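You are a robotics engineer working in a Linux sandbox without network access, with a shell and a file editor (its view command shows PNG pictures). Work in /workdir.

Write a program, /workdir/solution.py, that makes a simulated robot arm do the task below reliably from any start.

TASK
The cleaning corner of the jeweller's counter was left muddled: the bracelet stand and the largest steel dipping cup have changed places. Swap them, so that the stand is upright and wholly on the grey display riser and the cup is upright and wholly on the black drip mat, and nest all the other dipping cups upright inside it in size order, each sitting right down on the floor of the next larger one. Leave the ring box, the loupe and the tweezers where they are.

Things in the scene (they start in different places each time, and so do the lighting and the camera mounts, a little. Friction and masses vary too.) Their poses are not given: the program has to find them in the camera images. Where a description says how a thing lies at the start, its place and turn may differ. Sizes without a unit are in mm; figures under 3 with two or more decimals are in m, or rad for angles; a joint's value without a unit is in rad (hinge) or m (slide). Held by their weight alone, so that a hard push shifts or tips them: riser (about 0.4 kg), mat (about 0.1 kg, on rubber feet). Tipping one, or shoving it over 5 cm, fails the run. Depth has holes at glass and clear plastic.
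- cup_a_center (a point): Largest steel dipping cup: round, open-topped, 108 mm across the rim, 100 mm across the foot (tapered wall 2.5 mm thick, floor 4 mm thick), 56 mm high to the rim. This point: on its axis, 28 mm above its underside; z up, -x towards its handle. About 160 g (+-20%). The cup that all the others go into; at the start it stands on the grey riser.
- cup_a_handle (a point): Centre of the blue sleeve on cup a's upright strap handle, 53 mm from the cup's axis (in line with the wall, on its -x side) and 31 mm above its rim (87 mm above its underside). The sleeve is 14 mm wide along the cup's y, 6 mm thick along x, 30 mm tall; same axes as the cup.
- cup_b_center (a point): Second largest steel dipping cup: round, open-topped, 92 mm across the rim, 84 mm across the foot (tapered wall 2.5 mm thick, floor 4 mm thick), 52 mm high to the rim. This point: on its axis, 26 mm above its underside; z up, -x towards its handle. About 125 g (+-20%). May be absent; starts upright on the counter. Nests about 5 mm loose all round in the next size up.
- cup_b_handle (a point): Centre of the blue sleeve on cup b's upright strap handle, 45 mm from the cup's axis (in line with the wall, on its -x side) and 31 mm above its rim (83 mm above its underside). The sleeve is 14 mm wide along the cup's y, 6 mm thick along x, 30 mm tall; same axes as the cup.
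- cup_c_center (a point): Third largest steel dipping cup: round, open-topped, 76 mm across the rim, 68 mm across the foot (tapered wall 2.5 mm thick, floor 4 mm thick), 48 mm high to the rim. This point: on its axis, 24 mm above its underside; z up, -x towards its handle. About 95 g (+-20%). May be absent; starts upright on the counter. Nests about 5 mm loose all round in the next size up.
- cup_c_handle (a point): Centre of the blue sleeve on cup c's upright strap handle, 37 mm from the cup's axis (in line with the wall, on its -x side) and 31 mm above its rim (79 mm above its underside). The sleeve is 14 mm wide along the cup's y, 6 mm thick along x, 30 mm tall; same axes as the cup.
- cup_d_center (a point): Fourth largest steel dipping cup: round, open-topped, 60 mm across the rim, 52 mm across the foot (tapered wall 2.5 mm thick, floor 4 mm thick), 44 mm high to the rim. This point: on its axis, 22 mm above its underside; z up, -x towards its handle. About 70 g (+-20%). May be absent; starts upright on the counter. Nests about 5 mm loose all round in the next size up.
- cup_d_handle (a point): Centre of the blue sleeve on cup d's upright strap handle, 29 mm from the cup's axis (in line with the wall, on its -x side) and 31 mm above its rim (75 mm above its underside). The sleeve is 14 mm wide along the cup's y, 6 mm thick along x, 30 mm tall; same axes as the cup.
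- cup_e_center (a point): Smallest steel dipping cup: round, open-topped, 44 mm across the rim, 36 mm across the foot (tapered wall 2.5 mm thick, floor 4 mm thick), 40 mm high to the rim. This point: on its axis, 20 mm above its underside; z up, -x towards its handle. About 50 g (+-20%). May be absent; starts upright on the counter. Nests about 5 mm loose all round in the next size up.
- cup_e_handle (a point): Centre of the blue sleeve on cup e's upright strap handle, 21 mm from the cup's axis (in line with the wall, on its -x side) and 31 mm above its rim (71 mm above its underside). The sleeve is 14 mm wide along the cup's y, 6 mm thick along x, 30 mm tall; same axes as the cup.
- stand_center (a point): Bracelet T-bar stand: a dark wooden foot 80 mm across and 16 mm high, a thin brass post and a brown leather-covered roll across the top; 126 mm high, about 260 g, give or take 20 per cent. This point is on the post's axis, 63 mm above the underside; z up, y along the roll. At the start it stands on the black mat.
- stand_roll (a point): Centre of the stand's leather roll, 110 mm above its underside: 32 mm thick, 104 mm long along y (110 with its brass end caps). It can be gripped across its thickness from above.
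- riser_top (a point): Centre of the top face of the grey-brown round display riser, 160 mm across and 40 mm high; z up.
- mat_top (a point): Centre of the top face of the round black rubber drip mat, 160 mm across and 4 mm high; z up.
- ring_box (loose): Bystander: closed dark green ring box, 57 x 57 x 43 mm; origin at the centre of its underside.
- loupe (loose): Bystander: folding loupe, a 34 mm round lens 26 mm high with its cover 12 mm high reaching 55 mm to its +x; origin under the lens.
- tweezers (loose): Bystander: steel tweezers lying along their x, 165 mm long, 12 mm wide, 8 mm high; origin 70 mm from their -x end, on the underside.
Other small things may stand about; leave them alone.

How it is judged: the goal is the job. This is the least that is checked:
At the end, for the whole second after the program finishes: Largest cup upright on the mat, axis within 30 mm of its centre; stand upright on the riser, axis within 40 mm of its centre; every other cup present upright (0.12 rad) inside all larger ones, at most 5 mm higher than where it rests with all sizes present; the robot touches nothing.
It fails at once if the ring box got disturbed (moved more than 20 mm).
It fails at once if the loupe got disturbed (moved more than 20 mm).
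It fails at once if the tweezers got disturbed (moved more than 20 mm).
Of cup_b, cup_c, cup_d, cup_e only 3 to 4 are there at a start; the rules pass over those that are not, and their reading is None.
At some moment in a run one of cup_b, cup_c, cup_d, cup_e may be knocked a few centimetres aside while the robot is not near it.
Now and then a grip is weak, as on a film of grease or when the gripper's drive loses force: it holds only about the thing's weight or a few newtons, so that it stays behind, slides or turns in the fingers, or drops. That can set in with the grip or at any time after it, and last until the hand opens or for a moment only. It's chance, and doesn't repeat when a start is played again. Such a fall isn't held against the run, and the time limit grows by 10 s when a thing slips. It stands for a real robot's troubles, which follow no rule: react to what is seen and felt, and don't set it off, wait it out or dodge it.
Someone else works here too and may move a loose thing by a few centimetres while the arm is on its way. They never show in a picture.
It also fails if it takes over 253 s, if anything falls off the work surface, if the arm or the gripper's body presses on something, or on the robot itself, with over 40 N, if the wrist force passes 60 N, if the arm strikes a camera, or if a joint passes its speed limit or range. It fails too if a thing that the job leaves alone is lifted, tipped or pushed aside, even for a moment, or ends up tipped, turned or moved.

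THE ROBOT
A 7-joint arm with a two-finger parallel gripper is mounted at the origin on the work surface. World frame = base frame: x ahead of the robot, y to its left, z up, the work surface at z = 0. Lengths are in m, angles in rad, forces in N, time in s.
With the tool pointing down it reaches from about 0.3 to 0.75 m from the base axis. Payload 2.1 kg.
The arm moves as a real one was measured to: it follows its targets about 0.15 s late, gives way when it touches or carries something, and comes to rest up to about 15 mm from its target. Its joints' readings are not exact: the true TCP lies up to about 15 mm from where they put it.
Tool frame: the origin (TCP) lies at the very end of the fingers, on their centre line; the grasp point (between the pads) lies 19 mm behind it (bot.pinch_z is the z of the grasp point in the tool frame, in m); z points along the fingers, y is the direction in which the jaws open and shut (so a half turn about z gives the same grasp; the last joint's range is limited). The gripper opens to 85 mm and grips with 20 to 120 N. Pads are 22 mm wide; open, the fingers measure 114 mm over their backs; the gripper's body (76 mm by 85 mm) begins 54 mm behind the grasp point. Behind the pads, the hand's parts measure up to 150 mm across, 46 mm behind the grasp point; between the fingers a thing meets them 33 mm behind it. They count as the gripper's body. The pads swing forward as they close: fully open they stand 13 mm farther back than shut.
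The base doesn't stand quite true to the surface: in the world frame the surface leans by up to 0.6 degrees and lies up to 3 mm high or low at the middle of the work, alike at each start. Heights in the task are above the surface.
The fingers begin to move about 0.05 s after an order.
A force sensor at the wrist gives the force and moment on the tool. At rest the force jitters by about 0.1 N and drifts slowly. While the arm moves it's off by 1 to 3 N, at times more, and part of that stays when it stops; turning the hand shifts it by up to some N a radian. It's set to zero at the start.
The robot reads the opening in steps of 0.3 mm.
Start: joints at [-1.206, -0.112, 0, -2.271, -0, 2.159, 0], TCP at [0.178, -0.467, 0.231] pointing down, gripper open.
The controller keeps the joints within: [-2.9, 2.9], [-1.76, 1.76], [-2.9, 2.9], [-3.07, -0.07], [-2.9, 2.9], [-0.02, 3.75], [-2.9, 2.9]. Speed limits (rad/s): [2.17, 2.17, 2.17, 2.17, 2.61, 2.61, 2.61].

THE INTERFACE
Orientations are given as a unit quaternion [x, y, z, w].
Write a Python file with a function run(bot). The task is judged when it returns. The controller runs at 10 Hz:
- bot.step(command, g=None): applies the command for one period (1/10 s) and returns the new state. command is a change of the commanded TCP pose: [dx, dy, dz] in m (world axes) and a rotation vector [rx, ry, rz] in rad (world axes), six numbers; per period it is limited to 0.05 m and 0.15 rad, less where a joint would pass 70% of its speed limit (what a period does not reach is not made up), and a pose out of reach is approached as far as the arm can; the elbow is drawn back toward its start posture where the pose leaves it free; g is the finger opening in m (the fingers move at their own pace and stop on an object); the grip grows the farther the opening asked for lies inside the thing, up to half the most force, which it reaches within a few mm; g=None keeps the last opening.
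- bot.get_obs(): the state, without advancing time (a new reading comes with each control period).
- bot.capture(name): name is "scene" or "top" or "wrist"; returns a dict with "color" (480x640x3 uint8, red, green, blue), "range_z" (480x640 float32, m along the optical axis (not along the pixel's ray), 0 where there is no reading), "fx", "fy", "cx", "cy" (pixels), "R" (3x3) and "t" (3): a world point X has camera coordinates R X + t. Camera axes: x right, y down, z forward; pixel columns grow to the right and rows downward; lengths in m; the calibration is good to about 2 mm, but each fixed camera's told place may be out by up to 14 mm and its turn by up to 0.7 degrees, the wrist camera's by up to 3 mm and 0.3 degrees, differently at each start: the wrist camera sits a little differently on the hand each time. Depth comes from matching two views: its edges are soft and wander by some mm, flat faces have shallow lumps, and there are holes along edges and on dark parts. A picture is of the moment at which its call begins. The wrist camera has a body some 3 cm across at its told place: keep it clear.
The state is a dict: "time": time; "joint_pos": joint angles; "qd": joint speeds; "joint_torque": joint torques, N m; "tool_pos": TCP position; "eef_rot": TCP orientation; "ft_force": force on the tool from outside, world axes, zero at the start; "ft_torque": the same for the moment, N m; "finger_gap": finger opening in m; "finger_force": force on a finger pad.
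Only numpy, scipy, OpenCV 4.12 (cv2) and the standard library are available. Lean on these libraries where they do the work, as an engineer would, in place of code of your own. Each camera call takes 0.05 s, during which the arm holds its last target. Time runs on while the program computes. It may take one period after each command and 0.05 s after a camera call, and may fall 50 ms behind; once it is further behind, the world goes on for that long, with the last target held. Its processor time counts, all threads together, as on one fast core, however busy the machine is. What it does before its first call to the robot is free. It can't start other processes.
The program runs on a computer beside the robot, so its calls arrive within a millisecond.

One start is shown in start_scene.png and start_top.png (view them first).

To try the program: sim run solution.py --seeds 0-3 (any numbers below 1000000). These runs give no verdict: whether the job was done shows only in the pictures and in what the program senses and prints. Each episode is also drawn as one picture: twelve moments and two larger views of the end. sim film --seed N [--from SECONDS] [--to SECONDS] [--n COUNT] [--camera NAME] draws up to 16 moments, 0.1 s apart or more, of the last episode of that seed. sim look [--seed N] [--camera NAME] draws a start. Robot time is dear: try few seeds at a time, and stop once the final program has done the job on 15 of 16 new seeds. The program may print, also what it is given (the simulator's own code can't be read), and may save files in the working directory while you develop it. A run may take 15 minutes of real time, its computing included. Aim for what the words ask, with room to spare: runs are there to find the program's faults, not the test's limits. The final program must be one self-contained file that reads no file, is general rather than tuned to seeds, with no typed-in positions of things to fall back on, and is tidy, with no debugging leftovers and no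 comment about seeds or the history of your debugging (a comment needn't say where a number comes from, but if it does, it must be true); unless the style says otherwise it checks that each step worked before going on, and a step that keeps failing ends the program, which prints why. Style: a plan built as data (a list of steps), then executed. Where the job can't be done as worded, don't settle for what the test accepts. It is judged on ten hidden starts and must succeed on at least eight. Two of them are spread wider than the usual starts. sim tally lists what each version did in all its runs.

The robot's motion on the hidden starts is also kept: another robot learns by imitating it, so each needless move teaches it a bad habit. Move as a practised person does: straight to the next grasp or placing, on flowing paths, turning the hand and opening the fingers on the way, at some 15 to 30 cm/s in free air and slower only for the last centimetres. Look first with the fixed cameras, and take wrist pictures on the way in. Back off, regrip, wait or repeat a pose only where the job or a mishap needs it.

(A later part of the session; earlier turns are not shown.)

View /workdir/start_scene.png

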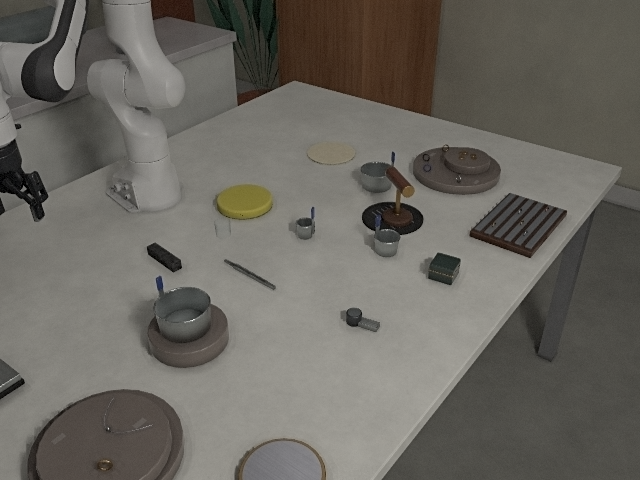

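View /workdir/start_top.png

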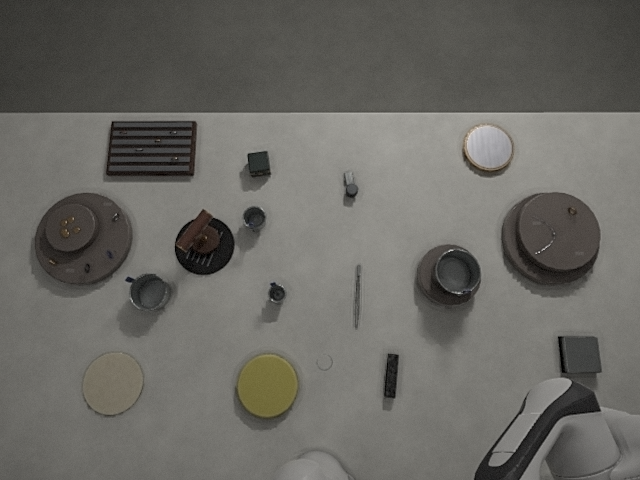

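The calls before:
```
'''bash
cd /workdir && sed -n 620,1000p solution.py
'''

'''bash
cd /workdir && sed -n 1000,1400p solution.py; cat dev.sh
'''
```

```text
    angles = np.linspace(-np.pi, np.pi, 72, endpoint=False)
    sleeve = np.array([[[*(xy + cup.arm * heading(a)), base + cup.height + z]
                        for z in np.linspace(0.02, SLEEVE_TOP, 6)] for a in angles])
    color = view.color.astype(np.float32)
    blue = view.sample((color[..., 2] - color[..., :2].mean(2)) / (color.mean(2) + 20), sleeve).mean(1)
    tall = view.sample(np.where(view.valid, view.points[..., 2], base + cup.height), sleeve).mean(1)
    score = ndimage.gaussian_filter1d(blue + 4 * tall, 0.003 / cup.arm / (angles[1] - angles[0]), mode="wrap")
    cup.stand_at(np.r_[xy, base], angles[score.argmax()])
    return cup


def occupied(view, grid, heights):
    """Cells with anything but bare counter in them: by height, by outline, by tint or by missing depth."""
    color = cv2.GaussianBlur(view.color.astype(np.float32), (0, 0), 1.0) + 5
    shade = np.log(color.mean(2))
    outline = np.hypot(cv2.Sobel(shade, -1, 1, 0), cv2.Sobel(shade, -1, 0, 1)) / 8 > 0.035
    tint = color / color.mean(2, keepdims=True)
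    bare = view.valid & (abs(view.points[..., 2]) < 0.004)
    tinted = abs(tint - np.median(tint[bare], 0)).max(2) > 0.06
    clear = cv2.blur((~view.valid).astype(np.float32), (7, 7)) > 0.09
    off = view.valid & (view.points[..., 2] < -0.03)
    marks = view.sample(outline | tinted | clear | off, grid.at_height(0.0), outside=1) > 0.3
    return marks | (cv2.blur(heights, (5, 5)) > 0.010)


class Counter:
    """What stands where, from the overhead view and kept up to date from the wrist."""

    def __init__(self, view):
        grid = Grid(MAP_CORNER, MAP_SHAPE)
        heights = grid.heights(view, 0.0, 0.3)
        found = [survey_cup(view, heights, grid, name, RISER_HEIGHT * (name == "cup a")) for name in CUP_SIZES]
        self.cups, self.nest, self.stand = [cup for cup in found if cup], [], Stand("stand")
        if found[0] is None:
            raise GiveUp("the largest cup is not to be seen on the riser")
        if len(self.cups) < 4:
            raise GiveUp("fewer than three of the smaller cups are to be seen")
        stand = find_stand(view, np.r_[grid.xy.mean((0, 1)), MAT_HEIGHT], 0.5)
        if stand is None:
            raise GiveUp("the stand is not to be seen")
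        self.stand.stand_at(np.r_[stand[0][:2], MAT_HEIGHT], stand[1])
        self.riser = Place("riser", find_disc(view, self.cups[0].pos, 0.06), 0.025)
        self.mat = Place("mat", find_disc(view, self.stand.pos, 0.06), 0.02)
        if self.riser.pos is None or self.mat.pos is None:
            raise GiveUp("the riser or the mat is not to be seen")
        self.clutter = self.clutter_columns(grid, heights)
        room = ndimage.distance_transform_edt(np.pad(~occupied(view, grid, heights), 1))[1:-1, 1:-1]
        spots, room = grid.xy[::4, ::4], CELL * room[::4, ::4]
        usable = (room > 0.03) & (abs(span(spots) - 0.54) < 0.17)
        self.spots, self.room = spots[usable], room[usable]

    def clutter_columns(self, grid, heights):
        """Columns over all that is no part of the job; the arm is left out."""
        rest = cv2.medianBlur(heights, 3)
        rest[cv2.dilate((heights > 0.2).astype(np.uint8), np.ones((25, 25), np.uint8)) > 0] = 0
        for thing in self.things():
            rest[span(grid.xy - thing.pos[:2]) < thing.radius + 0.025] = 0
        rest[span(grid.xy - self.riser.pos[:2]) < DISC_RADIUS + 0.01] = 0
        tops, xy = ndimage.maximum_filter(rest, 10)[5::10, 5::10], grid.xy[5::10, 5::10]
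        tall = tops > 0.018
        return np.c_[xy[tall], np.full(tall.sum(), 7 * CELL), tops[tall]]

    def things(self):
        return [self.stand, *self.cups]

    def columns(self, but):
        """Upright cylinders (x, y, radius, top) over everything but the things given."""
        rows = [c for thing in self.things() if thing not in but for c in thing.columns()]
        return np.vstack([*rows, (*self.riser.pos[:2], DISC_RADIUS, RISER_HEIGHT), self.clutter])

    def mask_others(self, view, thing):
        """Leave every other cup and the stand out of a view, but not what is inside the innermost cup."""
        raised = view.valid & (view.points[..., 2] > 0.007)
        p = view.points[raised].astype(float)
        known = np.any([t.envelops(t.local(p), 0.004) for t in self.things() if t is not thing], 0)
        for cup in self.nest[-1:]:
            q = cup.local(p)
            known &= (cup.wall_error(q, cup.local(view.eye)) > -0.002) | (q[:, 2] < FLOOR + 0.002)
        view.valid[raised] = ~known

    def strays(self, view, centre, reach):
        """The raised points seen round centre that belong neither to the riser nor to the clutter."""
        p = view.near(centre, reach, 0.007)
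        p = p[(span(p - self.riser.pos) > DISC_RADIUS + 0.008) | (p[:, 2] > RISER_HEIGHT + 0.003)]
        distance, column = cKDTree(self.clutter[:, :2]).query(p[:, :2])
        return p[(distance > 0.02) | (p[:, 2] > np.r_[self.clutter[:, 3], 0][column] + 0.008)]

    def note_obstacles(self, view, centre):
        """Take from the free spots the room that this view shows to be taken round centre."""
        raised = (view.valid & (view.points[..., 2] > 0.004) & (view.points[..., 2] < LOOKOUT)).astype(np.uint8)
        p = view.points[cv2.erode(raised, np.ones((2, 2), np.uint8)) > 0]
        p = p[(span(p - centre) < 0.15) & (p[:, 2] < 0.06)]
        if len(p):
            self.room = np.minimum(self.room, cKDTree(thinned(p, 2000)[:, :2]).query(self.spots)[0])

    def room_for(self, thing):
        """The gap that a thing would have all round it on each free spot."""
        gaps = [span(self.spots - other.pos[:2]) - other.radius for other in self.things() if other is not thing]
        return np.min([self.room, *gaps], 0) - thing.radius

    def free_spot(self, thing, cost):
        """The bare spot for a thing that costs least, given a cost for each, with room to spare if it can."""
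        room = self.room_for(thing)
        cost = cost + 12 * np.maximum(0.045 - room, 0)
        if not (room > 0.018).any():
            raise GiveUp(f"there is no free spot to set the {thing.name} down on")
        return Place("a free spot", np.r_[self.spots[np.where(room > 0.018, cost, np.inf).argmin()], 0.0], 0.03)

    def spot_near(self, thing, pos):
        """A free spot near pos, out of the way of the hand at the stand and at the mat."""
        crowded = sum(np.maximum(0.19 - span(self.spots - other.pos[:2]), 0)
                      for other in (self.stand, self.mat, self.riser) if other is not thing)
        return self.free_spot(thing, span(self.spots - pos[:2]) + 2 * crowded)

    def parking_spot(self):
        """A free spot for the stand on its way to the riser, clear of the cups and of the large cup's way."""
        xy, mat, riser = self.spots, self.mat.pos[:2], self.riser.pos[:2]
        cups = np.min([span(xy - cup.pos[:2]) - cup.radius for cup in self.cups], 0)
        return self.free_spot(self.stand, span(xy - mat) + span(xy - riser) + 4 * np.maximum(0.11 - cups, 0)
                              + 1.5 * np.maximum(0.11 - segment_distance(xy, mat, riser), 0)
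                              + 30 * np.maximum(0.19 - span(xy - mat), 0))


# ---------------------------------------------------------------- the arm


def jacobian(joints, tcp):
    rot, origin, columns = np.eye(3), np.zeros(3), []
    for (a, d, alpha), angle in zip(LINKS, joints):
        origin = origin + rot @ [a, -d * np.sin(alpha), d * np.cos(alpha)]
        rot = rot @ Rotation.from_euler("XZ", [alpha, angle]).as_matrix()
        columns.append(np.r_[np.cross(rot[:, 2], tcp - origin), rot[:, 2]])
    return np.transpose(columns)


def braking(distance, most):
    """Speed from which the hand comes smoothly to rest in distance."""
    knee = 0.10
    return min(most, np.sqrt(1.1 * max(distance, 0) + knee ** 2) - knee)


class Arm:
    """Leads the hand along a reference pose and corrects for its sag and stiction."""

    def __init__(self, bot):
        self.bot, self.obs = bot, bot.get_obs()
        self.tilt, self.drop, self.mount = Rotation.identity(), 0.0, np.zeros(3)
        self.ref = np.r_[self.pos(), 0, 0, bearing(self.rot().apply([1, 0, 0]))]
        self.velocity, self.gap = np.zeros(6), FULL_OPEN
        self.trail, self.forces = [(self.obs["time"], self.ref)], [self.obs["ft_force"]]
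        self.corrections, self.lead = np.zeros((2, 6)), np.zeros(7)

    def pos(self):
        return self.obs["tool_pos"] - self.drop * UP

    def rot(self):
        return self.tilt * Rotation.from_quat(self.obs["eef_rot"])

    def push(self):
        """The force on the hand, less what it has read of late."""
        return self.forces[-1] - np.median(self.forces, 0)

    def look(self):
        """A wrist view, with its points and eye in the tool frame; each one levels the arm's readings anew."""
        self.obs = self.bot.get_obs()
        shot = self.bot.capture("wrist")
        to_tool = Rotation.from_quat(self.obs["eef_rot"]).inv()
        rot = to_tool * Rotation.from_matrix(shot["R"].T)
        eye = to_tool.apply(-shot["R"].T @ shot["t"] - self.obs["tool_pos"]) + self.mount
        view = View(shot, self.rot() * rot, self.pos() + self.rot().apply(eye), 2)
        turn, drop = view.level(self.pos())
        self.tilt, self.drop = turn * self.tilt, self.drop + drop
        return view, view.seen_from(rot, eye), eye

    def calibrate(self):
        """Find where the wrist camera really sits from the inner faces and front edges of the open pads."""
        view, in_tool, _ = self.look()
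        offsets = []
        for side in (1, -1):
            p = in_tool[view.valid] * [1, side, 1]
            p = p[(abs(p - [0, 0.046, -0.035]) < [0.018, 0.01, 0.01]).all(1)]
            face = np.median(p[abs(p[:, 0]) < 0.006, 1])
            front = np.median(p[abs(p[:, 1] - face - 0.004) < 0.002, 0])
            offsets.append([-PAD_HALF - front, -side * face, 0])
        self.mount = np.clip(np.nan_to_num(np.mean(offsets, 0)), -0.004, 0.004)

    def error(self):
        """How far the hand is from where it should be by now."""
        times, poses = zip(*self.trail)
        due = np.array([np.interp(self.obs["time"] - LAG, times, c) for c in np.transpose(poses)])
        return np.r_[due[:3] - self.pos(), (attitude(due) * self.rot().inv()).as_rotvec()]

    def friction_lead(self, change):
        """What to add to a change of pose to carry the joints that reverse through their dead bands."""
        jac = jacobian(self.obs["joint_pos"], self.obs["tool_pos"])
        turns = np.linalg.pinv(jac) @ change
        lead = np.clip(self.lead + DEAD_BAND * turns / 0.003, -DEAD_BAND, DEAD_BAND)
        extra, self.lead = jac @ (lead - self.lead), lead
        return extra

    def send(self, command):
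        self.obs = self.bot.step(command, self.gap)
        self.forces = self.forces[-11:] + [self.obs["ft_force"]]

    def move(self, velocity, gain=GAIN):
        """One control period, with the reference's velocity eased toward the one given."""
        easing = velocity - self.velocity
        for part, scale in (([0, 1, 3, 4, 5], [1, 1] + [TURN_LEVER] * 3), ([2], [1])):
            size, wanted, now = (np.linalg.norm(v[part] * scale) for v in (easing, velocity, self.velocity))
            easing[part] *= min(1, ACCEL * DT * (2 if wanted < now else 1) / max(size, 1e-9))
        self.velocity = self.velocity + easing
        ref = self.ref + DT * self.velocity
        change = np.r_[ref[:3] - self.ref[:3], (attitude(ref) * attitude(self.ref).inv()).as_rotvec()]
        pending = self.corrections[0] + (LAG / DT - 1) * self.corrections[1]
        limit = np.repeat([0.004, 0.02], 3)
        correction = np.clip(gain * (self.error() - pending), -limit, limit)
        self.corrections = np.array([correction, self.corrections[0]])
        self.send(change + self.friction_lead(change) + correction)
        self.trail = self.trail[-6:] + [(self.obs["time"] - 0.999 * DT, self.ref), (self.obs["time"], ref)]
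        self.ref = ref

    def halt(self):
        while self.velocity.any():
            self.move(np.zeros(6))

    def give_way(self):
        """Stop, and take back the part of a descent that the hand has not made."""
        lift = max(self.pos()[2] - self.ref[2], 0) * np.eye(6)[2]
        self.send(lift)
        self.ref = self.ref + lift
        self.velocity, self.corrections = np.zeros(6), np.zeros((2, 6))
        self.trail = [(self.obs["time"], self.ref)]

    def set_fingers(self, gap):
        """Open or shut the hand on the spot, until the fingers get there or are stopped."""
        self.gap, self.velocity = gap, np.zeros(6)
        for i in range(12):
            before = self.obs["finger_gap"]
            self.move(np.zeros(6), gain=0)
            if abs(self.obs["finger_gap"] - gap) < 0.002 or (i and abs(self.obs["finger_gap"] - before) < 0.0007):
                break

    def slide(self, pose, speed, early=0.001):
        """Go straight toward pose without turning; returns early of it, with the hand still moving."""
        while (distance := np.linalg.norm(pose[:3] - self.ref[:3])) > early:
            self.move(np.r_[(pose[:3] - self.ref[:3]) / distance * braking(distance, speed), 0, 0, 0])
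            self.mind_bumps()

    def mind_bumps(self):
        if np.linalg.norm(self.push()) > 12 or np.linalg.norm(self.forces[-1]) > 25:
            self.give_way()
            raise Mishap("the hand met something")


# ---------------------------------------------------------------- choosing the hand's turn


def within_reach(pose):
    """Whether the last joint can give this pose's yaw, and the arm can get its wrist there."""
    wrist = backed_off(pose, TOOL_LENGTH)[:3] - LINKS[0][1] * UP
    return (abs(pose[5] - bearing(pose)) < WRIST_RANGE - 0.6 * span(pose[3:]) and span(pose[3:]) < 1.1
            and 0.28 < np.linalg.norm(wrist) < 0.765)


def grip_yaws(pose):
    """The hand yaws that give the same grip as pose and that the last joint can reach."""
    yaws = wrap(pose[5], np.pi) + np.pi * np.arange(-1, 2)
    return yaws[abs(yaws - bearing(pose)) < WRIST_RANGE - 0.6 * span(pose[3:])]


def placing_yaws(centre):
    return bearing(centre) + np.arange(-2.3, 2.31, 0.1)


def handle_crowding(cup, bearings, other, other_bearing):
    """How far a nested cup's handle intrudes into the room that the fingers need on cup's handle."""
    p = other.arm * heading(other_bearing - bearings)
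    radial, sideways = np.maximum(abs(p[..., 0] - cup.arm) - 0.026, 0), np.maximum(abs(p[..., 1]) - PAD_HALF, 0)
    return np.maximum(0.019 - np.hypot(radial, sideways), 0)


def cup_placing_yaw(hold, yaw, centre, nest, later):
    """Hand yaw for setting the held cup down.

    A beam search over this and the later cups keeps every handle clear of the fingers with the least turning.
    """
    yaws = placing_yaws(centre)
    beam = [(0.0, yaw, None, [(cup, cup.yaw) for cup in nest])]
    choices = [(hold.thing, [(yaw, hold.twist())])]
    choices += [(cup, [(y, cup.yaw - y) for y in grip_yaws(cup.grips()[0].pose)])
                for cup in later if cup.lean < LYING]
    for cup, grips in choices:
        grown = []
        for cost, last, first, placed in beam:
            for grip, twist in grips:
                costs = cost + abs(grip - last) + abs(yaws - grip) + 0.2 * (yaws - grip) ** 2
                for other in placed:
                    costs = costs + 400 * handle_crowding(cup, yaws + twist, *other)
                grown += [(costs[i], yaws[i], yaws[i] if first is None else first, placed + [(cup, yaws[i] + twist)])
                          for i in np.argsort(costs)[:24:2]]
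        beam = sorted(grown, key=lambda entry: entry[0])[:24]
    return beam[0][2]


def stand_placing_yaw(hold, yaw, centre, later):
    """Hand yaw for setting the stand down with its roll clear of the hand's place at the later cups."""
    yaws = placing_yaws(centre)
    yaws = np.r_[np.clip(yaw, yaws[0], yaws[-1]), yaws]
    costs = abs(yaws - yaw)
    for cup in later:
        hand = cup.handle()[:2] + np.linspace(-0.035, 0.035, 3)[:, None] * heading(cup.yaw)
        for i, end in enumerate(ROLL_HALF * heading(yaws + hold.twist())):
            room = segment_distance(hand, centre[:2] - end, centre[:2] + end).min() - ROLL_RADIUS - 0.04
            costs[i] += 60 * max(0.045 - room, 0)
    return yaws[costs.argmin()]


# ---------------------------------------------------------------- the work


class Worker:
    """Carries out steps: pick, place, check, and mend what went wrong."""

    def __init__(self, bot, counter):
        self.arm, self.counter, self.hold = Arm(bot), counter, None
        self.arm.calibrate()

    def say(self, text):
        print(f"{self.arm.obs['time']:5.1f} s  {text}")

    # Looking.

    def look(self):
        """A wrist view without the hand and what it holds; on the way it notes how the held thing sits."""
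        view, in_tool, eye = self.arm.look()
        x, y, z = np.moveaxis(in_tool, -1, 0)
        beyond_pad = abs(y) - self.arm.obs["finger_gap"] / 2
        view.hide(((abs(x) < 0.018) & (beyond_pad > -0.003) & (beyond_pad < 0.025) & (z < 0.002)) | (z < -0.042))
        if hold := self.hold:
            close = view.valid & (z < 0.15) & (abs(x) < 0.11) & (abs(y) < 0.13)
            p = in_tool[close].astype(float)
            self.watch_hold(p, eye)
            close[close] = hold.thing.envelops(hold.rot.inv().apply(p - hold.pos), 0.006)
            view.hide(close)
        return view

    def watch_hold(self, points, eye):
        """The pads leave a thing free only to slide and turn between their faces."""
        hold = self.hold
        room = 0.004 if self.arm.ref[2] < self.flight_floor(self.arm.ref[None])[0] else 0.015
        p = thinned(points[hold.thing.envelops(hold.rot.inv().apply(points - hold.pos), room)], 350)
        if len(p) < 80:
            return
        pos, rot, before, after = fit_pose(hold.thing, p, eye, hold.pos, hold.rot, -PINCH * UP, free=(0, 2, 4))
        if after > max(0.45, before + 0.04):
            hold.askew |= np.linalg.norm(pos - hold.pos) > 0.02 or (rot * hold.rot.inv()).magnitude() > 0.25
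            hold.pos, hold.rot = pos, rot

    def sight(self, view, thing, reach=0.1):
        """Bring a thing's pose up to date; False if the view does not show it well."""
        if thing.lean > UPRIGHT:
            p = self.counter.strays(view, thing.pos, 0.16)
            p = thinned(p[thing.envelops(thing.local(p), 0.01)], 350)
            if len(p) > 80:
                free = (0, 1, 2, 5) if thing.lean > LYING else (0, 1, 2)
                pos, rot, before, after = fit_pose(thing, p, view.eye, thing.pos, thing.rot, p.mean(0), free)
                if after > max(0.5, before):
                    thing.pos, thing.rot = pos, rot
            return True
        if isinstance(thing, Stand):
            found = find_stand(view, thing.pos, reach)
            if found:
                thing.stand_at(*found)
            return found is not None
        shift = find_cups(view, [thing], reach, cover=0.5)
        if shift is None:
            return False
        thing.pos = thing.pos + shift
        turn = find_handle(view, thing)
        if turn is not None:
            thing.rot = thing.rot * spin(turn if abs(turn) * thing.arm > 0.002 else turn / 2)
```

```text
            thing.rot = thing.rot * spin(turn if abs(turn) * thing.arm > 0.002 else turn / 2)
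        return turn is not None

    def sight_target(self, view, step):
        """Bring the place of a step's target up to date; False if the view does not show it well."""
        counter, target = self.counter, step.target
        if isinstance(target, Cup):
            shift = find_cups(view, counter.nest, 0.06, cover=0.3)
            if shift is not None:
                for cup in counter.nest:
                    cup.pos = cup.pos + shift
            return shift is not None
        if target in (counter.mat, counter.riser):
            pos = find_disc(view, target.pos, 0.07)
            if pos is not None:
                target.pos, target.sighted = pos, True
            return pos is not None
        counter.note_obstacles(view, target.pos)
        if counter.room_for(step.thing)[span(counter.spots - target.pos[:2]).argmin()] < 0.018:
            target.pos = counter.spot_near(step.thing, target.pos).pos
        return True

    def inspect(self, view, thing):
        """Measure a thing that should be upright about where it is believed to be; False if it is not there."""
        if isinstance(thing, Stand):
            found = fit_roll(view, thing.pos, thing.yaw)
            if found:
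                thing.stand_at(*found)
            return found is not None
        shift = find_cups(view, [thing], 0, cover=0.3)
        if shift is None:
            return False
        thing.pos = thing.pos + shift
        floor = find_floor(view, thing)
        if floor:
            thing.pos[2] = floor[0]
        return floor is not None and span(floor[1]) < UPRIGHT

    def search(self, view, step):
        """Find a step's thing anew, standing on any level or fallen; False if this view does not show it."""
        counter, thing, last = self.counter, step.thing, step.thing.pos.copy()
        if counter.nest:
            self.sight_target(view, Step(thing, counter.nest[-1]))
        for other in counter.things():
            if other is not thing and other not in counter.nest:
                self.sight(view, other)
        counter.mask_others(view, thing)
        for base in (0.0, step.seat()[2], RISER_HEIGHT):
            thing.stand_at(np.r_[last[:2], base], 0.0)
            if self.sight(view, thing, 0.14) and self.inspect(view, thing):
                return True
        thing.pos = last
        found = find_fallen(view, thing, counter.strays(view, thing.pos, 0.3))
        if found is None:
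            return False
        thing.pos, thing.rot = found
        if isinstance(thing, Cup):
            turn = find_handle(view, thing)
            if turn is None and thing.lean < LYING:
                return False
            thing.rot = thing.rot * spin(turn or 0.0)
        if thing.lean < UPRIGHT:
            thing.stand_at(thing.pos, thing.yaw)
        return True

    def locate(self, step):
        """Look for a lost thing from here, then from better and higher places; let a fallen one come to rest."""
        arm, thing, last = self.arm, step.thing, step.thing.pos.copy()
        for aside, height in ((None, 0), (0.05, 0.21), (0.10, 0.3), (-0.03, 0.33)):
            if aside is not None:
                xy = last[:2] + aside * heading(arm.ref[5])
                pose = np.r_[xy * np.clip(span(xy), 0.35, 0.72) / span(xy), height, 0, 0, arm.ref[5]]
                self.fly(lambda: pose, lambda _: np.linalg.norm(pose - arm.ref) < 0.005)
            thing.pos, before = last.copy(), None
            for _ in range(15):
                if not self.search(self.look(), step):
                    break
                now = np.r_[thing.pos, thing.point(thing.height * UP)]
                if thing.lean < UPRIGHT or (before is not None and abs(now - before).max() < 0.002):
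                    return
                before = now
                for _ in range(3):
                    arm.move(np.zeros(6))
        raise GiveUp(f"the {step.thing.name} is nowhere to be seen")

    # Flying.

    def flight_floor(self, poses, but=(), lowest=LOWEST_FLIGHT, side_room=SIDE_ROOM):
        """The least height of the TCP at each pose at which the hand and its load clear what stands below."""
        rots, hold = attitude(poses), self.hold
        parts = [([0, s * (self.arm.gap / 2 + 0.005), -0.008], 0.015, 0.008) for s in (1, -1)]
        parts += [([0, s * 0.035, -0.085], 0.04, 0.04) for s in (1, -1)] + [([-0.07, -0.018, -0.144], 0.025, 0.025)]
        if hold:
            axis, thing = hold.rot.apply(UP), hold.thing
            parts += [(hold.pos + h * axis, thing.radius, thing.radius * span(rots.apply(axis)))
                      for h in (0, thing.height)]
        columns = self.counter.columns([*but, hold and hold.thing])
        columns = columns[(columns[:, 3] + HEAD_ROOM > lowest)
                          & (segment_distance(columns[:, :2], poses[0, :2], poses[-1, :2]) < 0.35)]
        floors = []
        for centre, radius, depth in parts:
            offset = rots.apply(centre)
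            over = span((poses[:, :3] + offset)[:, None, :2] - columns[:, :2]) < radius + columns[:, 2] + side_room
            floors.append(np.max(over * (columns[:, 3] + HEAD_ROOM), 1, initial=lowest) + depth - offset[:, 2])
        return np.max(floors, 0)

    def is_clear(self, pose, but=()):
        """Whether the hand can take this pose without touching anything but the things given."""
        floor = self.flight_floor(pose[None], but, lowest=0.0, side_room=0.005)[0]
        return within_reach(pose) and floor < pose[2] + 0.008

    def steer(self, goal, sighted, descent, slack):
        """Velocity along an arch that clears everything and comes down on goal from straight above.

        The descent slows while the hand is more than slack off its line.
        """
        ref = self.arm.ref
        way = (goal - ref) * [1, 1, 0, 1, 1, 1]
        turn = np.linalg.norm(way[3:])
        length, off_line = max(span(way), TURN_LEVER * turn, 1e-9), max(span(way), 0.06 * turn)
        landing = sighted and off_line < 0.015
        shares = np.linspace(0, 1, int(length / 0.01) + 2)
        floor = self.flight_floor(ref + shares[:, None] * way)
        blocked = floor > ref[2]
        free = length if landing or not blocked.any() else shares[max(blocked.argmax() - 1, 0)] * length
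        velocity = way / length * braking(free, SPEED)
        lookout = goal[2] + np.clip(0.03 + length, 0 if sighted else 0.08, LOOKOUT)
        height = max(floor.max() + min(0.025, 0.003 + 0.4 * length), lookout)
        if landing:
            height = min(np.interp(off_line, [slack, 0.015], [goal[2], height]), max(ref[2], goal[2]))
            if ref[2] < floor[0] + 0.01:
                descent *= np.interp(span(self.arm.error()), [slack, 2 * slack], [1, 0.2])
        rise = height - ref[2]
        velocity[2] = braking(rise, CLIMB) if rise > 0 else -braking(-rise, descent)
        return velocity

    def fly(self, goal, arrived, sight=None, sighted=True, descent=lambda above: CLIMB, slack=0.009,
            abort=lambda: False):
        """Fly to goal() until arrived(goal); False if aborted.

        On the way in, sight(view) keeps the goal true, and the hand stays high until the goal is sighted.
        """
        arm, since_look, misses = self.arm, 0, 0
        for _ in range(150):
            self.mind_hold()
            pose = goal()
            if sighted and arrived(pose):
                return True
            if abort():
                return False
            arm.mind_bumps()
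            arm.move(self.steer(pose, sighted, descent(arm.ref[2] - pose[2]), slack))
            since_look += 1
            close = sight is not None and span(pose - arm.ref) < 0.16
            due = since_look >= 3 if close else self.hold is not None and since_look >= 10
            if due and (arm.ref[2] - pose[2] > 0.028 or not sighted):
                since_look = 0
                view = self.look()
                if close and sight(view):
                    sighted = True
                elif not sighted and np.linalg.norm(arm.velocity) < 0.03:
                    misses += 1
                    if misses > 1:
                        raise Mishap("the wrist camera does not show what it should")
        raise Mishap("the hand did not get to its goal")

    def withdraw(self):
        """Draw the open fingers back from what they let go; the hand is still moving when this returns."""
        self.arm.slide(backed_off(self.arm.ref, 0.07 + 0.04 * span(self.arm.ref[3:])), CLIMB, early=0.03)

    # Holding.

    def mind_hold(self):
        if self.hold and self.arm.obs["finger_gap"] < 0.55 * self.hold.grip.width:
            raise Mishap(f"the {self.let_go().name} slipped out of the fingers")

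    def insecure(self):
        return self.arm.obs["finger_force"] < FIRM_GRIP or self.hold.askew

    def let_go(self):
        """Open the fingers, noting where the held thing is."""
        arm, hold, self.hold = self.arm, self.hold, None
        hold.thing.pos, hold.thing.rot = arm.pos() + arm.rot().apply(hold.pos), arm.rot() * hold.rot
        arm.gap = hold.grip.release_gap
        arm.halt()
        arm.set_fingers(hold.grip.release_gap)
        return hold.thing

    def choose_grip(self, thing):
        """Which of a thing's grips to use, and at which hand yaw."""
        for i, grip in enumerate(thing.grips()):
            for yaw in sorted(grip_yaws(grip.pose), key=lambda y: abs(y - self.arm.ref[5])):
                pose = np.r_[grip.pose[:5], yaw]
                if thing.lean < 0.25 or self.is_clear(pose, but=[thing, *self.counter.cups]):
                    return i, yaw
        raise GiveUp(f"the {thing.name} has fallen where the hand cannot get at it")

    def pick(self, thing, sighted):
        arm, counter = self.arm, self.counter
        which, yaw = self.choose_grip(thing)
        grip = thing.grips()[which]
        standoff = 0.05 if thing.lean > UPRIGHT else 0.0
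        in_nest = any(span(thing.pos - cup.pos) < cup.radius for cup in counter.nest)

        def goal():
            nonlocal grip, yaw
            grip = thing.grips()[which]
            yaw += wrap(grip.pose[5] - yaw, np.pi)
            if abs(yaw - bearing(grip.pose)) > WRIST_RANGE + 0.2:
                yaw = min(grip_yaws(grip.pose), key=lambda y: abs(y - yaw))
            if arm.pos()[2] > self.flight_floor(arm.ref[None], side_room=0)[0] - HEAD_ROOM:
                arm.gap = grip.release_gap if in_nest else grip.approach_gap
            grip.pose[5] = yaw
            return backed_off(grip.pose, standoff)

        def sight(view):
            for support in (counter.mat, counter.riser):
                if not support.sighted and span(support.pos - thing.pos) < DISC_RADIUS:
                    self.sight_target(view, Step(thing, support))
            return self.sight(view, thing)

        def arrived(pose):
            miss = pose[:3] - arm.pos()
            return span(miss) < 0.0032 + grip.width / 15 and abs(miss[2]) < 0.005 and abs(pose[5] - arm.ref[5]) < 0.03

        self.fly(goal, arrived, sight, sighted)
        if standoff:
            arm.gap = grip.release_gap if in_nest else grip.approach_gap
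            arm.slide(grip.pose, 0.06)
        arm.gap = 0.0
        arm.move(np.r_[(grip.pose[:3] - arm.ref[:3]) / DT, 0, 0, 0])
        arm.set_fingers(0.0)
        gap = arm.obs["finger_gap"]
        if not max(grip.width - 0.006, 0.0008) < gap < grip.width + 0.008 or arm.obs["finger_force"] < 2:
            arm.set_fingers(grip.release_gap)
            raise Mishap(f"the fingers shut to {1000 * gap:.0f} mm on the {thing.name}")
        grip.width = gap
        to_tool = attitude(grip.pose).inv()
        off_centre = to_tool.apply(grip.pose[:3] - arm.pos()) * [1, 0, 1]
        self.hold = Hold(thing, grip, to_tool.apply(thing.pos - grip.pose[:3]) + off_centre, to_tool * thing.rot,
                         thing.pos if thing.lean < UPRIGHT else None)

    def set_down(self, step, yaw, abort=lambda: False, look=True):
        """Carry the held thing to a step's seat and let it go once it is felt to stand; False if aborted."""
        arm, hold = self.arm, self.hold

        def landed(pose):
            above, push = arm.pos()[2] - pose[2] - OVERTRAVEL, arm.push()[2]
            if span(pose - arm.ref) > 0.015 or arm.velocity[2] > 0:
                return False
            if above > 0.008 and push > 7:
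                arm.give_way()
                if look and not self.insecure():
                    raise Mishap(f"the {step.thing.name} caught on something {1000 * above:.0f} mm above its seat")
                return True
            if above < 0.008 and (push > 2.5 or arm.ref[2] < pose[2] + 0.002):
                arm.give_way()
                return True
            return False

        nesting = isinstance(step.target, Cup)
        if not self.fly(lambda: hold.hand_pose(step.seat() - OVERTRAVEL * UP, yaw), landed,
                        sight=(lambda view: self.sight_target(view, step)) if look else None,
                        sighted=not nesting and (step.target.sighted or not look),
                        descent=lambda above: np.interp(above, [0.012, 0.04, 0.09], [0.03, 0.10, 0.16]),
                        slack=0.005 if nesting else 0.009, abort=abort):
            return False
        thing = self.let_go()
        thing.stand_at(np.r_[thing.pos[:2], step.seat()[2]], thing.yaw)
        return True

    def place(self, step, later):
        """Take the held thing to its target, but bring it down to safety for as long as the grip fails."""
        arm, hold, counter, thing = self.arm, self.hold, self.counter, step.thing
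        if isinstance(thing, Cup):
            yaw = cup_placing_yaw(hold, arm.ref[5], step.seat(), counter.nest, later)
        else:
            yaw = stand_placing_yaw(hold, arm.ref[5], step.seat(), later if step.target is counter.riser else [])

        def under_way():
            return arm.pos() + arm.rot().apply(hold.pos) + 0.2 * arm.velocity[:3]

        def failing():
            return hold.askew or (self.insecure() and span(under_way() - step.seat()) > 0.06)

        while not self.set_down(step, yaw, abort=failing):
            refuge = counter.spot_near(thing, under_way())
            if hold.origin is not None and span(hold.origin - under_way()) < span(refuge.pos - under_way()):
                refuge.pos = hold.origin
            if self.set_down(Step(thing, refuge), arm.ref[5], abort=lambda: not self.insecure(), look=False):
                raise Mishap(f"the grip on the {thing.name} was failing, so it was set down")

    def stand_up(self):
        """Set a thing that is held aslant upright on a free spot, to be gripped anew."""
        arm, hold = self.arm, self.hold
        self.say(f"standing the {hold.thing.name} up")
        cost = span(self.counter.spots - arm.ref[:2])
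        for _ in range(12):
            step = Step(hold.thing, self.counter.free_spot(hold.thing, cost))
            for yaw in sorted(placing_yaws(step.seat())[::2], key=lambda y: abs(y - arm.ref[5])):
                if self.is_clear(hold.hand_pose(step.seat(), yaw)):
                    self.set_down(step, yaw)
                    self.withdraw()
                    return
            cost = cost + (span(self.counter.spots - step.seat()[:2]) < 0.04)
        raise GiveUp(f"there is no room for the hand to stand the {hold.thing.name} up")

    # Steps.

    def attempt(self, step, later, lost):
        """One try at a step; if lost, the thing is first looked for and may turn out to be in place."""
        thing = step.thing
        if not self.hold:
            if lost:
                self.locate(step)
                if not step.fault():
                    return
            self.pick(thing, sighted=lost)
        if self.hold.slanted():
            self.stand_up()
            self.pick(thing, sighted=False)
        self.place(step, later)
        self.withdraw()
        if not self.inspect(self.look(), thing):
            raise Mishap(f"the {thing.name} does not stand where it was let go")
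        if fault := step.fault():
            raise Mishap(fault)

    def carry_out(self, step, later, lost=False):
        for _ in range(ATTEMPTS):
            try:
                self.attempt(step, later, lost)
            except Mishap as mishap:
                self.say(f"{step}: {mishap}")
                self.arm.halt()
                lost = True
            else:
                if isinstance(step.thing, Cup):
                    self.counter.nest.append(step.thing)
                self.say(f"{step}: done")
                return
        raise GiveUp(f"{step} failed {ATTEMPTS} times")

    def finish(self, stand_step):
        """Come to rest above the work, and see that the stand and the nest are still in their places."""
        arm, counter = self.arm, self.counter
        arm.slide(arm.ref + 0.05 * np.eye(6)[2], CLIMB, early=0.003)
        arm.halt()
        view = self.look()
        if not self.sight_target(view, Step(counter.cups[-1], counter.cups[-1])):
            raise GiveUp("the nested cups are not to be seen")
        self.sight_target(view, Step(counter.cups[0], counter.mat))
        if fault := Step(counter.cups[0], counter.mat).fault():
            raise GiveUp(fault)
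        for name in ("top", "scene"):
            view = fixed_view(arm.bot, name)
            stand, riser = find_stand(view, counter.riser.pos, 0.06), find_disc(view, counter.riser.pos, 0.06)
            if stand and riser is not None and span(stand[0] - riser) < counter.riser.tolerance:
                return
        self.carry_out(stand_step, [], lost=True)
        arm.halt()


def make_plan(counter):
    """The stand steps aside, the large cup takes the mat, the stand takes the riser, the cups are nested."""
    cups = counter.cups
    swap = [Step(counter.stand, counter.parking_spot()), Step(cups[0], counter.mat),
            Step(counter.stand, counter.riser)]
    return swap + [Step(inner, outer) for outer, inner in zip(cups, cups[1:])]


def run(bot):
    try:
        counter = Counter(fixed_view(bot, "top"))
        plan = make_plan(counter)
        print("plan:", "; ".join(map(str, plan)))
        worker = Worker(bot, counter)
        for i, step in enumerate(plan):
            worker.carry_out(step, [s.thing for s in plan[i + 1:] if isinstance(s.thing, Cup)])
        worker.finish(next(step for step in plan if step.target is counter.riser))
        worker.say("all in place")
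    except (GiveUp, Mishap) as reason:
        print("stopped:", reason)
#!/bin/bash
# dev.sh seeds [hookfile]
python3 - "$2" <<'P'
import sys
h=open('harness.txt').read()
if sys.argv[1]: h=h.replace('#HOOK',open(sys.argv[1]).read())
open('dev.py','w').write(open('solution.py').read()+h)
P
sim run dev.py --seeds $1
```

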